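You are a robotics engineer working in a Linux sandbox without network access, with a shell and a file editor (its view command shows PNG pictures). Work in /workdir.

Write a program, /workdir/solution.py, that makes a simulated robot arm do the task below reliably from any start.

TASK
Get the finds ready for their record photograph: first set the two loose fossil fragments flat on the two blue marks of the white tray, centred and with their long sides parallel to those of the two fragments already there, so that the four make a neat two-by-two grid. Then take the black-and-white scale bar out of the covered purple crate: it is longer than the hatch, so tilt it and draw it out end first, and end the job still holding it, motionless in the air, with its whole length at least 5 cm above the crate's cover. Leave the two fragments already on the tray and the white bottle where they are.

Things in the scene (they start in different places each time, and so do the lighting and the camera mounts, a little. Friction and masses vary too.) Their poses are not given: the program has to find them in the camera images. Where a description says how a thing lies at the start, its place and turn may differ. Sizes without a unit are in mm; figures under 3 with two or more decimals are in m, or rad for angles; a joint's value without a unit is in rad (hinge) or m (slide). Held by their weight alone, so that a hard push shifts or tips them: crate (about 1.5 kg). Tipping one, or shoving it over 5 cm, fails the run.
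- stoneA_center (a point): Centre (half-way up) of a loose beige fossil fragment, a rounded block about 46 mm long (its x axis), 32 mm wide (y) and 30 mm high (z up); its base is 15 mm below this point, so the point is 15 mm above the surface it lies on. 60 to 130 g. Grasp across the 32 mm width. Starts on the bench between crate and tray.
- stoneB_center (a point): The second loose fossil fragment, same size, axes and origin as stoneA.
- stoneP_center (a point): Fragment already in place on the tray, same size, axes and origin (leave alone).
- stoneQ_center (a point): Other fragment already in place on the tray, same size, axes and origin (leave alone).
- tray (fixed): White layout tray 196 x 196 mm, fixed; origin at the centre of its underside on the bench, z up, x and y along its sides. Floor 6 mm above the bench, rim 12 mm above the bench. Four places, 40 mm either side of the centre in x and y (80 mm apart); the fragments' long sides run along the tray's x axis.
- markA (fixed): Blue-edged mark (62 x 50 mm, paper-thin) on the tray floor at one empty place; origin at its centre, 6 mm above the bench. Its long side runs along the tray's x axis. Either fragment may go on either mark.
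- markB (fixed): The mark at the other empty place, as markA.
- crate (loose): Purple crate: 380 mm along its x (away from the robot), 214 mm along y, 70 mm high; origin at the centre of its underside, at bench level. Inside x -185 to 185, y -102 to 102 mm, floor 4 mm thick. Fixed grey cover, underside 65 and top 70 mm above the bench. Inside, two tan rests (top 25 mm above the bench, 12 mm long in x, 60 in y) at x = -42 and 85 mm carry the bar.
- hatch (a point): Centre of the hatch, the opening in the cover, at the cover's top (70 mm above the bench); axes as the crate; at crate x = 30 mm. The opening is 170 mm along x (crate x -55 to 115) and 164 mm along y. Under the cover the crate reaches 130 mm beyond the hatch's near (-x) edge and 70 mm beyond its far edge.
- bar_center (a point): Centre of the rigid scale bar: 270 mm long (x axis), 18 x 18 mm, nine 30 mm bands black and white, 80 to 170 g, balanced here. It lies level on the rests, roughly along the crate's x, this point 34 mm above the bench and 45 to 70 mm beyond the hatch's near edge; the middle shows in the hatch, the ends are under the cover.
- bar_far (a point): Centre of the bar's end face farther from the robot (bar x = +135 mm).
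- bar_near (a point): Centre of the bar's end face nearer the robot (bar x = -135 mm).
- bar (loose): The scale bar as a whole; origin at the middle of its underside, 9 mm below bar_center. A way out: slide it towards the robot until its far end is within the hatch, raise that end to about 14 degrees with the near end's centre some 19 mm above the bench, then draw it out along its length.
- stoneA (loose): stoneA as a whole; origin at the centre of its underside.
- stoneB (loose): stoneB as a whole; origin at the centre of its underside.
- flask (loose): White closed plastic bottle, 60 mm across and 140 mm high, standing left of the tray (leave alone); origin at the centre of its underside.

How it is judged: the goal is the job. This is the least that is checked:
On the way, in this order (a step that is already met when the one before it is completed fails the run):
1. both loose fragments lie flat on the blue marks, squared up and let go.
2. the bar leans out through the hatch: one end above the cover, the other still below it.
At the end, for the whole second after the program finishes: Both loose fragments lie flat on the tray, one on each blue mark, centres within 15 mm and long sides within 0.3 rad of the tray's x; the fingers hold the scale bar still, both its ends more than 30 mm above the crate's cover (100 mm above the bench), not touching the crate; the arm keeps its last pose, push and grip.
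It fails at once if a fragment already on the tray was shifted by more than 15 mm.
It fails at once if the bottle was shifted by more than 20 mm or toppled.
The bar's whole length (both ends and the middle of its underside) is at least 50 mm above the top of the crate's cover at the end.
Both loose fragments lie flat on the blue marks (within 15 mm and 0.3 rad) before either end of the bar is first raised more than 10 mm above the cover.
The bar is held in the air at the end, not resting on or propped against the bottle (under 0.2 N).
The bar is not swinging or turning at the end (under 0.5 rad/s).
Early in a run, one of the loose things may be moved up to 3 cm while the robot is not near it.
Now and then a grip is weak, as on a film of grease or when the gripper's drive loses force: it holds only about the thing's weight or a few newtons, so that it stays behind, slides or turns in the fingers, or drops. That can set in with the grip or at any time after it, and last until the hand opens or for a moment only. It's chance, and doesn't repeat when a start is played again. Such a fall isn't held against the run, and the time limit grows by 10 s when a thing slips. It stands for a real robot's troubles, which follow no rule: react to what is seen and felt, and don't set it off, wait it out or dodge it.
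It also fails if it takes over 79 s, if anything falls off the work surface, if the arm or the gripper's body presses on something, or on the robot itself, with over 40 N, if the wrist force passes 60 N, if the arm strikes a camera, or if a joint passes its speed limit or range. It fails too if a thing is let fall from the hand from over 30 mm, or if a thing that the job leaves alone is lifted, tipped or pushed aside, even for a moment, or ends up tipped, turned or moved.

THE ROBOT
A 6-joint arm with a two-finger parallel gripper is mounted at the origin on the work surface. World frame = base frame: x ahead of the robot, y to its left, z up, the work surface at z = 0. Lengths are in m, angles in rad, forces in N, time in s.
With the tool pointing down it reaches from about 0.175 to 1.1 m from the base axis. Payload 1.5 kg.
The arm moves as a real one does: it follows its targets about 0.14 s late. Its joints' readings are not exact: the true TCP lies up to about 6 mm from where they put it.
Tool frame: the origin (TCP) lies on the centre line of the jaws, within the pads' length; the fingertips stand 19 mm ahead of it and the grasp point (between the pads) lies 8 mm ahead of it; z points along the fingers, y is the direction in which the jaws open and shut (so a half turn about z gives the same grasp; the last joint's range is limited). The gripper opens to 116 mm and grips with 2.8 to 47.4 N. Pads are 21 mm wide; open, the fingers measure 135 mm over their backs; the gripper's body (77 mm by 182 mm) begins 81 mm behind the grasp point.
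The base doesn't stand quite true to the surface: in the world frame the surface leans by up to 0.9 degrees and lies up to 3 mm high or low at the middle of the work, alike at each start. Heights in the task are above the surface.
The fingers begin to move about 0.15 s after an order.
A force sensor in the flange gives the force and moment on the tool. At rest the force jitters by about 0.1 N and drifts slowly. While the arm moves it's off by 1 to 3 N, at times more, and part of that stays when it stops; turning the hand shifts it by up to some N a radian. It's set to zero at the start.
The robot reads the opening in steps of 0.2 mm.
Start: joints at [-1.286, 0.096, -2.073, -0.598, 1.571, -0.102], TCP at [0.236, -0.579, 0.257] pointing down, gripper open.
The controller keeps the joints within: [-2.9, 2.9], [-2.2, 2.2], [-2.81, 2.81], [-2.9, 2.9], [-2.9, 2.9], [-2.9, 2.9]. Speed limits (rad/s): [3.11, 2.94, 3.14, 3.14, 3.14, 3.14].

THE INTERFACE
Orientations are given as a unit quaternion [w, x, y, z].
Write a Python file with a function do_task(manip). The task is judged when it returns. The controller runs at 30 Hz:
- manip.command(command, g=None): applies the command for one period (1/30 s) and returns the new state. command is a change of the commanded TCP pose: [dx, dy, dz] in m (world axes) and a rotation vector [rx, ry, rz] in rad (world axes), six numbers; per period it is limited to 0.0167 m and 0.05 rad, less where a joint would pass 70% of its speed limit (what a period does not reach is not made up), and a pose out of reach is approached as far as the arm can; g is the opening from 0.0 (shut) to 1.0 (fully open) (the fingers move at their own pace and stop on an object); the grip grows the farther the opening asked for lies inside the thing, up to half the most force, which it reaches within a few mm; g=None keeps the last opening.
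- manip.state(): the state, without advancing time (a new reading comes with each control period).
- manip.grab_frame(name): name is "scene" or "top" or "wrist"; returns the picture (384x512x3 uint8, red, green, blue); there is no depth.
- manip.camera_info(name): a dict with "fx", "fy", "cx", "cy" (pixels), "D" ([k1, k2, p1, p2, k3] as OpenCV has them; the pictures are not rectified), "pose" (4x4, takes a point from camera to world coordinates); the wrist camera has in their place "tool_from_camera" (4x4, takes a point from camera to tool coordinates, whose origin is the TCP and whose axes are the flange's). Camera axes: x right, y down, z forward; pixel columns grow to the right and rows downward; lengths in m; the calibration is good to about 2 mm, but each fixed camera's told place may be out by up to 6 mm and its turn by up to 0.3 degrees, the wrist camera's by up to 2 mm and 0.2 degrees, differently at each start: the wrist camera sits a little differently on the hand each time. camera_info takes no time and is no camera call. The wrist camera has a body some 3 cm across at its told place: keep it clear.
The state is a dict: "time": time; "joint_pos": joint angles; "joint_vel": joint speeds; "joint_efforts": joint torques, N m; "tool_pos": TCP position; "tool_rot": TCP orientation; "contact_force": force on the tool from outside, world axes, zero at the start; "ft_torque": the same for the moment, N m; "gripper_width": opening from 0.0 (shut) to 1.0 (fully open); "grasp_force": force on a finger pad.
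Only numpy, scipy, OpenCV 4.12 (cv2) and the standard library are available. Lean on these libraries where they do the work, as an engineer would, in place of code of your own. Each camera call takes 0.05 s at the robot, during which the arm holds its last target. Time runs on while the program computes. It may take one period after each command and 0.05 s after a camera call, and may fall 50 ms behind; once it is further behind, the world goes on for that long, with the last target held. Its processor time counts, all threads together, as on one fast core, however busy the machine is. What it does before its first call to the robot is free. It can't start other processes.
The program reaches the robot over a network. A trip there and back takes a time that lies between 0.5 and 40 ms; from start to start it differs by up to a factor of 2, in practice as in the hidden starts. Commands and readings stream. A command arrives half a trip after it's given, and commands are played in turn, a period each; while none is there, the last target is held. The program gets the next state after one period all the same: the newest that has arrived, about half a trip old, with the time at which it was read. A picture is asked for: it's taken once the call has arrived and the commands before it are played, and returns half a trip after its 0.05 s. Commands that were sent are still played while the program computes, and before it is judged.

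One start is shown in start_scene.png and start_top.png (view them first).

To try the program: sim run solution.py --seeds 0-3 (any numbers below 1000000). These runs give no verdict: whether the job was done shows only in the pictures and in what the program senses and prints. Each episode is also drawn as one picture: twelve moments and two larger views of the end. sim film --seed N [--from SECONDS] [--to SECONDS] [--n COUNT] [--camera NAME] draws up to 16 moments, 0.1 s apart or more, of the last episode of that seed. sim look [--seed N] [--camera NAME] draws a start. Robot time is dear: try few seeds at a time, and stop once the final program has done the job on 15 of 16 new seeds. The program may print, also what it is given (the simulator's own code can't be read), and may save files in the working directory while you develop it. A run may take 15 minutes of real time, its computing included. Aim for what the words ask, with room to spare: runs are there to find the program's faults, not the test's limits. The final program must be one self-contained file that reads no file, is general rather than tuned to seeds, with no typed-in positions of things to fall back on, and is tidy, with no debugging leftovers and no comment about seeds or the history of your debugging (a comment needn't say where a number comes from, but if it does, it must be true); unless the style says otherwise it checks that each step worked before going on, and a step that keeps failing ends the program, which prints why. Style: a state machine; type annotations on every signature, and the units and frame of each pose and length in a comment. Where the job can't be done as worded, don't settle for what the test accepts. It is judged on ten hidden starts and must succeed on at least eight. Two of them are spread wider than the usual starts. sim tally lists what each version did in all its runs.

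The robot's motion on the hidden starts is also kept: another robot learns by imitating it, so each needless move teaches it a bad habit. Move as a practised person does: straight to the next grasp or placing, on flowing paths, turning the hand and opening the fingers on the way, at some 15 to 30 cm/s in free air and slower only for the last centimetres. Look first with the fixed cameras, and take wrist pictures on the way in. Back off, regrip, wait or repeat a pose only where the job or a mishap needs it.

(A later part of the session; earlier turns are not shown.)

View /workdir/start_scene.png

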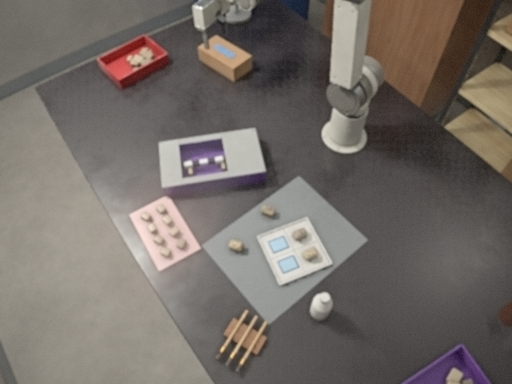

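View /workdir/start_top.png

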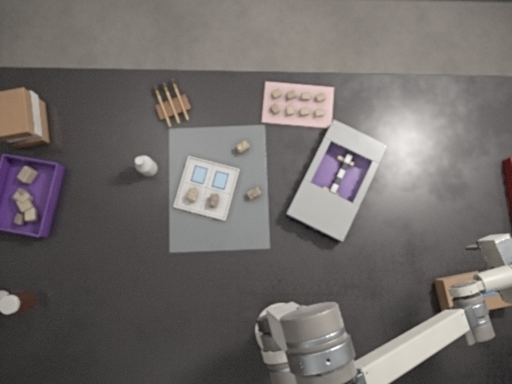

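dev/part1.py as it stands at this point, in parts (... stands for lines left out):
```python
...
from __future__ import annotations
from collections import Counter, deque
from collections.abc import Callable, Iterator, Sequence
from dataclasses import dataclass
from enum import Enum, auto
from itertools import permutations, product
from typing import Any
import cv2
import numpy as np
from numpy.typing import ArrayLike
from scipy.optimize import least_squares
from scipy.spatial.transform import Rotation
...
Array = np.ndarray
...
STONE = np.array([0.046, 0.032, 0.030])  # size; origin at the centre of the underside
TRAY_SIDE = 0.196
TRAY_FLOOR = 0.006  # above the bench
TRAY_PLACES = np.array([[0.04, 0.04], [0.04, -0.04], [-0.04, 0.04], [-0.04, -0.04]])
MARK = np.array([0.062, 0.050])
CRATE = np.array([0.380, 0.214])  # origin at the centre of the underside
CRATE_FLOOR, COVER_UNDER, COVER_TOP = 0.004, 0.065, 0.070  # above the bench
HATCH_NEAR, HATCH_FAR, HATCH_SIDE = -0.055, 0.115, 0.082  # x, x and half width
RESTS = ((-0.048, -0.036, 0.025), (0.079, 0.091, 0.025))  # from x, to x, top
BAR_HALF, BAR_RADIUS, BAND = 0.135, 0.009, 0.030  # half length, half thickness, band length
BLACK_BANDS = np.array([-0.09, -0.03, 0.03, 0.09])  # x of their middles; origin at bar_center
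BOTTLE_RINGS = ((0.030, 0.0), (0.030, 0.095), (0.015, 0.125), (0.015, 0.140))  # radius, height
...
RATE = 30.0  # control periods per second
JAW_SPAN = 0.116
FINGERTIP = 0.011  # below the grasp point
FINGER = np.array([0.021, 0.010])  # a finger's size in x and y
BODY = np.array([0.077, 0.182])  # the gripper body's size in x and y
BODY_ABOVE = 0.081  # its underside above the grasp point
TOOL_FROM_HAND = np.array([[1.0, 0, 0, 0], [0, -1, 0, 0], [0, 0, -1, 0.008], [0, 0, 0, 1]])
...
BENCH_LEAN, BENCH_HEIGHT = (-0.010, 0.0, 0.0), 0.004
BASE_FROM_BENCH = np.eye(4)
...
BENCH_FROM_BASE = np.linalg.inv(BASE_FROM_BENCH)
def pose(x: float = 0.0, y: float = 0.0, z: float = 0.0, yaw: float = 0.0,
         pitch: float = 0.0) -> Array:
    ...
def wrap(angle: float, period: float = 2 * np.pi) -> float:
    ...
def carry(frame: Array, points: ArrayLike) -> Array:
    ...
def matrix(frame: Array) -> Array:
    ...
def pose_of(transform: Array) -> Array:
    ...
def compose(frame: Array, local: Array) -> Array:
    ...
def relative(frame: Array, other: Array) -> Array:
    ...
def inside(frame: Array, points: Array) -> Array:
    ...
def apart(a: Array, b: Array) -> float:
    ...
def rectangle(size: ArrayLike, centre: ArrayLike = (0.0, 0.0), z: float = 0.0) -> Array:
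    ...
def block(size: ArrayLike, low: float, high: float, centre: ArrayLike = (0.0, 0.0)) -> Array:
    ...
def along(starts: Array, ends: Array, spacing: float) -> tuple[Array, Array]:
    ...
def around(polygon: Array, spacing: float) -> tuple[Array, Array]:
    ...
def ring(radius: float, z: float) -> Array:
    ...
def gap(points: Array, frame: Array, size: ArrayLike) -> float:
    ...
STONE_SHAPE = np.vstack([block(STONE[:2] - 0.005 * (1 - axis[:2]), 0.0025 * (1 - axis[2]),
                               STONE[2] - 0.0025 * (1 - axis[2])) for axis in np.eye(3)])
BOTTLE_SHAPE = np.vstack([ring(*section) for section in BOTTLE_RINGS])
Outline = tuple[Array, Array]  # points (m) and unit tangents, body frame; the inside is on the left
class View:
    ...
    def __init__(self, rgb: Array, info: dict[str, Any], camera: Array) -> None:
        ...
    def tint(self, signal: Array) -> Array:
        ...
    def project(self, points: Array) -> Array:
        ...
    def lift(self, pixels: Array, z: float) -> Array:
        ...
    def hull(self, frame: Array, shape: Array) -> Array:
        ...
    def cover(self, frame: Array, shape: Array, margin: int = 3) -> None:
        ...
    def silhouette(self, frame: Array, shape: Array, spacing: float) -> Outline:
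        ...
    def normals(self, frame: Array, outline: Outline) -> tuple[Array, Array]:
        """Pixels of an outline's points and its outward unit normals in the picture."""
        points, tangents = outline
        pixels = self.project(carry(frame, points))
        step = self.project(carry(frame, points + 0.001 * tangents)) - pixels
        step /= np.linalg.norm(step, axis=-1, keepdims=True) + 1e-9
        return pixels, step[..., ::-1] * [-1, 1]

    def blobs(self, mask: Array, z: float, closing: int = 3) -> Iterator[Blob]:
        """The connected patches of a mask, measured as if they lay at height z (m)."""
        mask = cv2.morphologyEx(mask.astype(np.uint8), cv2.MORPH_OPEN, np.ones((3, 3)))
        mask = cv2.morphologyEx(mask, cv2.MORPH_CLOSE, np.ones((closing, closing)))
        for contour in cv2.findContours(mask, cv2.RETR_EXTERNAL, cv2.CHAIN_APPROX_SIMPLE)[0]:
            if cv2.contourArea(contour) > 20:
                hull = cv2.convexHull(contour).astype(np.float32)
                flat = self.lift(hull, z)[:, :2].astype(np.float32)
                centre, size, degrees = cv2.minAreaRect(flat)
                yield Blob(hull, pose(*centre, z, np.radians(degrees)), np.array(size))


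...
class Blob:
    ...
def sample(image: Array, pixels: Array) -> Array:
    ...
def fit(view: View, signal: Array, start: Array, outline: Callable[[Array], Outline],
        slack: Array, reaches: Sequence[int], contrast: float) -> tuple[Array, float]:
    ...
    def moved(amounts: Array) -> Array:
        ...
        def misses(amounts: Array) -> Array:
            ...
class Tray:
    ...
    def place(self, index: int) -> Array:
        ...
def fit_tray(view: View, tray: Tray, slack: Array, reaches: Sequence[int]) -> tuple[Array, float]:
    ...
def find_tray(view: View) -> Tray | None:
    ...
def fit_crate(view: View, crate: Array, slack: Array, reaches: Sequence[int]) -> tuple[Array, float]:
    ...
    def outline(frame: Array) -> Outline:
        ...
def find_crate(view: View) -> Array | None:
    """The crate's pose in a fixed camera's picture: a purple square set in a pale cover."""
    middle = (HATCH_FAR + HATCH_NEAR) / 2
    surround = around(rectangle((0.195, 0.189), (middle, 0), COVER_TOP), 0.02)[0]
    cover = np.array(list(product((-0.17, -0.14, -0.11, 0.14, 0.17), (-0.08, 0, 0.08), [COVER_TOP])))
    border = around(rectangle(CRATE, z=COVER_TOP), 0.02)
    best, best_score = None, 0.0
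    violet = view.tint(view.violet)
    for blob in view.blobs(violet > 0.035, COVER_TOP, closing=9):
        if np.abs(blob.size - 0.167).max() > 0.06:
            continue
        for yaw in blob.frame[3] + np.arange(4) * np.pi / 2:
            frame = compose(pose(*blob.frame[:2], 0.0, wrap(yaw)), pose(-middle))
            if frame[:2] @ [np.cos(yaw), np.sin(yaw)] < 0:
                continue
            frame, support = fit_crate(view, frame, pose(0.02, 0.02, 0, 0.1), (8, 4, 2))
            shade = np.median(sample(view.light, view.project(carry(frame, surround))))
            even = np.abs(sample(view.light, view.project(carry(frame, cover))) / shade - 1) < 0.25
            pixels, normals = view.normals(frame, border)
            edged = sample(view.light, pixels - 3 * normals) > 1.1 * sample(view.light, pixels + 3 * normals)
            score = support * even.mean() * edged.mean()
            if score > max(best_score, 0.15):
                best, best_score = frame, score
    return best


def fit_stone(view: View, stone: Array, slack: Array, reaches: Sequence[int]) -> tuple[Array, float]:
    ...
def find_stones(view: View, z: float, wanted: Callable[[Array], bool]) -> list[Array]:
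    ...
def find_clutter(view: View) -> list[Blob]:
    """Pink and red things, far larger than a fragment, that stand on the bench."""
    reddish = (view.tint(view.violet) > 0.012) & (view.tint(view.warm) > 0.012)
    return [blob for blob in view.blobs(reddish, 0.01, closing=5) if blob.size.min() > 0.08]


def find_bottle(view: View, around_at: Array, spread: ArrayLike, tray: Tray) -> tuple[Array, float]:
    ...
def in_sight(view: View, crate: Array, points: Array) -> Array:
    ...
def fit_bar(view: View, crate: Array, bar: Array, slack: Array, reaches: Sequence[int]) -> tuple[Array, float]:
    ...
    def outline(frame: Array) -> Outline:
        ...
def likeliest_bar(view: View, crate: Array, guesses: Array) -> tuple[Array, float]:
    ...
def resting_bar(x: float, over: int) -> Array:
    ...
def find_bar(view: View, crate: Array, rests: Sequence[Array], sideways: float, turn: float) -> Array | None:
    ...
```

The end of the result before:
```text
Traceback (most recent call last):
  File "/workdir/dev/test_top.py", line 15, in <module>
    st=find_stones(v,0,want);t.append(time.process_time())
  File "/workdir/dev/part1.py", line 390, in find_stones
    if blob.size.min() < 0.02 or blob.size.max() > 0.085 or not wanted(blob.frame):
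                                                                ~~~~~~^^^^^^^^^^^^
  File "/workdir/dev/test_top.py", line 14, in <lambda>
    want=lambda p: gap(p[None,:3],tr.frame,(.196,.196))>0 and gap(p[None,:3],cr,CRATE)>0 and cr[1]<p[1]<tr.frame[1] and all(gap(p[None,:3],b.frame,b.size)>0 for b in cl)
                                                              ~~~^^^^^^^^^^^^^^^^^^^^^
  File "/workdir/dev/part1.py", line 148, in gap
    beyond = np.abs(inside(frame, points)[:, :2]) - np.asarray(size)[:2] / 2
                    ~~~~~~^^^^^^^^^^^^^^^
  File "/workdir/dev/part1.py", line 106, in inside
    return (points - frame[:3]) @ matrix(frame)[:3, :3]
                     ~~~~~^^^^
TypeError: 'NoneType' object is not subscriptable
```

```bash
cd /workdir; cat > dev/t.py <<'E'
import sys,pickle,glob,time; sys.path.insert(0,'dev')
from part1 import *
np.set_printoptions(precision=3,suppress=True,linewidth=200)
ci=pickle.load(open(sorted(glob.glob('data/p0_*'))[0],'rb'))['top'][1]
for s in range(6):
    bgr=cv2.imread(f'data/top_{s}.png')
    v=View(bgr[...,::-1].copy(),ci,BENCH_FROM_BASE@ci['pose'])
    print(s,find_crate(v),[(b.frame,b.size) for b in v.blobs(v.tint(v.violet)>.035,.07,9)])
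E
python3 dev/t.py
```

```text
0 None [(array([0.455, 0.9  , 0.07 , 1.414, 0.   ]), array([0.236, 0.29 ])), (array([ 0.502, -0.763,  0.07 ,  1.467,  0.   ]), array([0.063, 0.271])), (array([ 0.446, -0.29 ,  0.07 ,  1.194,  0.   ]), array([0.21 , 0.369]))]
1 None [(array([0.085, 0.84 , 0.07 , 0.28 , 0.   ]), array([0.058, 0.047])), (array([0.437, 0.887, 0.07 , 1.445, 0.   ]), array([0.25 , 0.288])), (array([ 0.508, -0.757,  0.07 ,  1.467,  0.   ]), array([0.077, 0.275])), (array([ 0.525, -0.243,  0.07 ,  0.004,  0.   ]), array([0.367, 0.208]))]
2 [ 0.443 -0.29   0.    -0.564  0.   ] [(array([0.114, 0.869, 0.07 , 0.218, 0.   ]), array([0.062, 0.051])), (array([ 0.29 , -0.175,  0.07 ,  0.905,  0.   ]), array([0.208, 0.029])), (array([ 0.48 , -0.294,  0.07 ,  1.009,  0.   ]), array([0.203, 0.167])), (array([ 0.473, -0.75 ,  0.07 ,  1.467,  0.   ]), array([0.084, 0.287])), (array([0.468, 0.9  , 0.07 , 1.411, 0.   ]), array([0.239, 0.284]))]
3 None [(array([0.137, 0.829, 0.07 , 0.143, 0.   ]), array([0.062, 0.049])), (array([ 0.505, -0.78 ,  0.07 ,  1.467,  0.   ]), array([0.032, 0.225])), (array([0.491, 0.872, 0.07 , 1.425, 0.   ]), array([0.263, 0.29 ])), (array([ 0.478, -0.261,  0.07 ,  0.053,  0.   ]), array([0.367, 0.212])), (array([0.674, 0.829, 0.07 , 1.564, 0.   ]), array([0.025, 0.015]))]
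4 [ 0.494 -0.21   0.     0.221  0.   ] [(array([0.108, 0.838, 0.07 , 0.075, 0.   ]), array([0.061, 0.057])), (array([ 0.48 , -0.768,  0.07 ,  1.467,  0.   ]), array([0.049, 0.241])), (array([0.461, 0.872, 0.07 , 1.409, 0.   ]), array([0.272, 0.286])), (array([ 0.545, -0.176,  0.07 ,  0.204,  0.   ]), array([0.217, 0.205]))]
5 None [(array([0.455, 0.894, 0.07 , 1.441, 0.   ]), array([0.24 , 0.288])), (array([ 0.508, -0.757,  0.07 ,  1.467,  0.   ]), array([0.077, 0.282])), (array([ 0.553, -0.201,  0.07 ,  0.141,  0.   ]), array([0.417, 0.214]))]
```

```bash
cd /workdir; python3 - <<'E'
s=open('dev/part1.py').read()
s=s.replace('''z: float, closing: int = 3) -> Iterator[Blob]:
        """The connected patches of a mask, measured as if they lay at height z (m)."""
        mask = cv2.morphologyEx(mask.astype(np.uint8), cv2.MORPH_OPEN, np.ones((3, 3)))
        mask = cv2.morphologyEx(mask, cv2.MORPH_CLOSE, np.ones((closing, closing)))
''','''z: float, thinnest: int = 3, joined: int = 3) -> Iterator[Blob]:
        """The patches of a mask, measured as if they lay at height z (m).

        Parts narrower than `thinnest` are dropped, and gaps narrower than `joined` shut (pixels).
        """
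        mask = cv2.morphologyEx(mask.astype(np.uint8), cv2.MORPH_OPEN, np.ones((thinnest,) * 2))
        mask = cv2.morphologyEx(mask, cv2.MORPH_CLOSE, np.ones((joined,) * 2))
''').replace("COVER_TOP, closing=9)","COVER_TOP, thinnest=9, joined=17)").replace("0.01, closing=5)","0.01, joined=5)")
open('dev/part1.py','w').write(s)
E
OMP_NUM_THREADS=1 python3 dev/test_top.py 0 48
```

```text
0 [ 0.447  0.418 -0.301] [0, 2] [ 0.455 -0.315 -0.376] 2 3 bottle 0.92 [0.032 0.033] [ 6.  7. 16. 20. 41.]
1 [0.429 0.163 0.038] [0, 2] [ 0.531 -0.262  0.001] 2 4 bottle 0.93 [0.213 0.215] [ 4.  8. 17. 22. 27.]
2 [ 0.416  0.333 -0.233] [0, 1] [ 0.443 -0.291 -0.566] 2 2 bottle 0.56 [0.139 0.219] [ 3.  7.  9. 21. 27.]
3 [ 0.605  0.258 -0.019] [2, 3] [ 0.487 -0.284  0.075] 2 1 bottle 0.54 [0.115 0.195] [ 3.  7. 16. 20. 21.]
4 [ 0.495  0.389 -0.045] [0, 3] [ 0.494 -0.21   0.221] 2 2 bottle 0.96 [0.057 0.119] [ 3.  7. 15. 17. 21.]
5 [ 0.444  0.376 -0.157] [2, 3] [ 0.54  -0.229  0.144] 2 2 bottle 0.90 [0.103 0.173] [ 3.  7. 15. 18. 21.]
6 [0.523 0.364 0.198] [0, 1] [ 0.493 -0.27   0.105] 2 2 bottle 0.95 [0.055 0.128] [ 3.  6. 14. 20. 24.]
7 [ 0.504  0.228 -0.169] [0, 3] [ 0.558 -0.247  0.262] 2 2 bottle 0.88 [0.138 0.222] [ 3.  7. 14. 18. 15.]
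8 [ 0.375  0.276 -0.178] [1, 2] [ 0.461 -0.282  0.066] 2 4 bottle 0.96 [0.23  0.165] [ 3.  8. 15. 25. 20.]
9 [ 0.521  0.329 -0.245] [2, 3] [ 0.514 -0.206  0.255] 2 4 bottle 0.89 [0.062 0.136] [ 4.  7. 17. 20. 24.]
10 [ 0.466  0.391 -0.125] [1, 2] [ 0.502 -0.279  0.028] 2 5 bottle 0.94 [0.123 0.057] [ 4.  8. 16. 21. 23.]
11 [0.578 0.176 0.002] [0, 3] [ 0.517 -0.237  0.151] 2 2 bottle 0.95 [0.182 0.232] [ 4.  7. 16. 21. 30.]
12 [0.441 0.416 0.01 ] [0, 2] [ 0.512 -0.286  0.032] 2 3 bottle 0.92 [0.084 0.164] [ 3.  7. 17. 24. 24.]
13 [0.555 0.282 0.193] [1, 3] [ 0.466 -0.309 -0.416] 2 2 bottle 0.71 [0.199 0.202] [ 3.  7. 16. 21. 25.]
14 [ 0.632  0.259 -0.288] [0, 1] [ 0.526 -0.236  0.155] 2 2 bottle 0.89 [0.162 0.229] [ 4.  7. 17. 20. 22.]
15 [0.444 0.246 0.184] [0, 2] [ 0.49  -0.266 -0.148] 2 3 bottle 0.93 [0.098 0.17 ] [ 4.  8. 16. 20. 18.]
16 [0.45  0.354 0.133] [0, 1] [ 0.486 -0.178  0.312] 2 3 bottle 0.96 [0.03 0.11] [ 3.  8. 15. 22. 24.]
17 [0.497 0.257 0.039] [0, 3] [ 0.438 -0.379 -0.47 ] 2 2 bottle 0.89 [0.123 0.214] [ 3.  6. 15. 18. 22.]
18 [0.587 0.213 0.119] [1, 2] [ 0.454 -0.282  0.041] 2 2 bottle 0.96 [0.232 0.144] [ 3.  7. 16. 17. 22.]
19 [ 0.501  0.321 -0.046] [0, 1] [ 0.466 -0.298  0.019] 2 3 bottle 0.96 [0.093 0.172] [ 3.  7. 15. 19. 23.]
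20 [ 0.449  0.294 -0.14 ] [1, 3] [ 0.48  -0.311 -0.554] 2 4 bottle 0.97 [0.178 0.201] [ 3.  7.  9. 19. 24.]
21 [0.413 0.202 0.116] [0, 1] [ 0.514 -0.246  0.146] 2 3 bottle 0.72 [0.166 0.237] [ 3.  7. 15. 19. 21.]
22 [ 0.516  0.389 -0.27 ] [0, 2] [ 0.44  -0.31   0.177] 2 2 bottle 0.90 [0.084 0.039] [ 4.  7. 16. 19. 24.]
23 [ 0.5    0.353 -0.12 ] [0, 1] [ 0.525 -0.246 -0.418] 2 1 bottle 0.94 [0.067 0.147] [ 3.  7.  9. 21. 27.]
24 [ 0.463  0.233 -0.085] [0, 2] [ 0.507 -0.308  0.216] 2 3 bottle 0.50 [0.151 0.151] [ 3.  7. 15. 19. 17.]
25 [0.534 0.367 0.273] [2, 3] [ 0.473 -0.291  0.214] 2 2 bottle 0.93 [0.208 0.22 ] [ 3.  7. 16. 18. 23.]
26 [ 0.547  0.264 -0.122] [0, 1] [ 0.524 -0.25   0.128] 2 2 bottle 0.96 [0.137 0.216] [ 4.  7. 15. 21. 24.]
27 [ 0.451  0.404 -0.216] [0, 2] [ 0.522 -0.245  0.081] 2 3 bottle 0.91 [0.075 0.155] [ 3.  7. 15. 17. 24.]
28 [0.503 0.4   0.182] [1, 2] [ 0.52  -0.167 -0.025] 2 2 bottle 0.94 [0.142 0.172] [ 4.  8. 17. 26. 24.]
29 [0.551 0.247 0.084] [0, 3] [ 0.41  -0.341 -0.244] 2 2 bottle 0.54 [0.168 0.241] [ 3.  7. 14. 20. 25.]
30 [0.388 0.33  0.11 ] [1, 2] [ 0.486 -0.259  0.12 ] 2 3 bottle 0.93 [0.168 0.222] [ 4.  6. 14. 19. 25.]
31 [0.594 0.278 0.263] [0, 2] [ 0.482 -0.255  0.098] 2 2 bottle 0.96 [0.11  0.114] [ 3.  8. 18. 26. 25.]
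32 [0.494 0.368 0.044] [1, 3] [ 0.531 -0.252 -0.083] 2 3 bottle 0.53 [0.15  0.152] [ 4.  7. 15. 19. 26.]
33 [ 0.565  0.256 -0.293] [1, 2] [ 0.547 -0.245 -0.036] 2 4 bottle 0.96 [0.235 0.151] [ 3.  6. 13. 28. 27.]
34 [0.439 0.276 0.08 ] [2, 3] [ 0.466 -0.247 -0.355] 2 2 bottle 0.94 [0.219 0.279] [ 4.  7. 16. 19. 28.]
35 [ 0.599  0.228 -0.189] [1, 2] [ 0.475 -0.286 -0.079] 2 2 bottle 0.95 [0.239 0.126] [ 3.  7. 15. 19. 25.]
36 [ 0.581  0.378 -0.071] [1, 3] [ 0.523 -0.111  0.308] 2 3 bottle 0.93 [0.121 0.113] [ 3.  7. 14. 20. 25.]
37 [0.415 0.322 0.132] [0, 2] [ 0.518 -0.3    0.11 ] 2 1 bottle 0.88 [0.095 0.173] [ 4.  8. 16. 19. 23.]
38 [ 0.447  0.206 -0.283] [0, 2] [ 0.497 -0.228  0.068] 2 3 bottle 0.92 [0.18 0.18] [ 3.  7. 15. 16. 20.]
39 [0.602 0.344 0.098] [1, 3] [ 0.542 -0.206  0.253] 2 3 bottle 0.96 [0.12  0.119] [ 3.  7. 16. 22. 25.]
40 [ 0.406  0.399 -0.231] [0, 2] [ 0.484 -0.251 -0.478] 2 2 bottle 0.89 [0.089 0.167] [ 3.  7.  8. 19. 22.]
41 [0.489 0.38  0.208] [1, 3] [ 0.523 -0.239  0.07 ] 2 4 bottle 0.90 [0.096 0.176] [ 3.  7. 14. 22. 25.]
42 [0.537 0.352 0.218] [2, 3] [ 0.541 -0.238  0.271] 2 2 bottle 0.90 [0.029 0.108] [ 4.  7. 16. 18. 26.]
43 [0.532 0.306 0.216] [2, 3] [ 0.417 -0.373 -0.231] 2 4 bottle 0.96 [0.098 0.166] [ 4.  7. 14. 20. 24.]
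44 [ 0.492  0.254 -0.027] [1, 2] [ 0.531 -0.243  0.183] 2 3 bottle 0.56 [0.16  0.086] [ 3.  6. 15. 17. 23.]
45 [0.474 0.378 0.201] [1, 2] [ 0.502 -0.323 -0.116] 2 2 bottle 0.95 [0.191 0.116] [ 3.  7. 15. 18. 26.]
46 [0.443 0.414 0.01 ] [1, 3] [ 0.45  -0.347 -0.175] 2 2 bottle 0.96 [0.126 0.126] [ 5.  7. 16. 19. 45.]
47 [0.525 0.283 0.195] [2, 3] [ 0.486 -0.294 -0.078] 2 2 bottle 0.69 [0.14  0.212] [ 4.  7. 15. 18. 23.]
```

View /workdir/m0.png

View /workdir/m1.png

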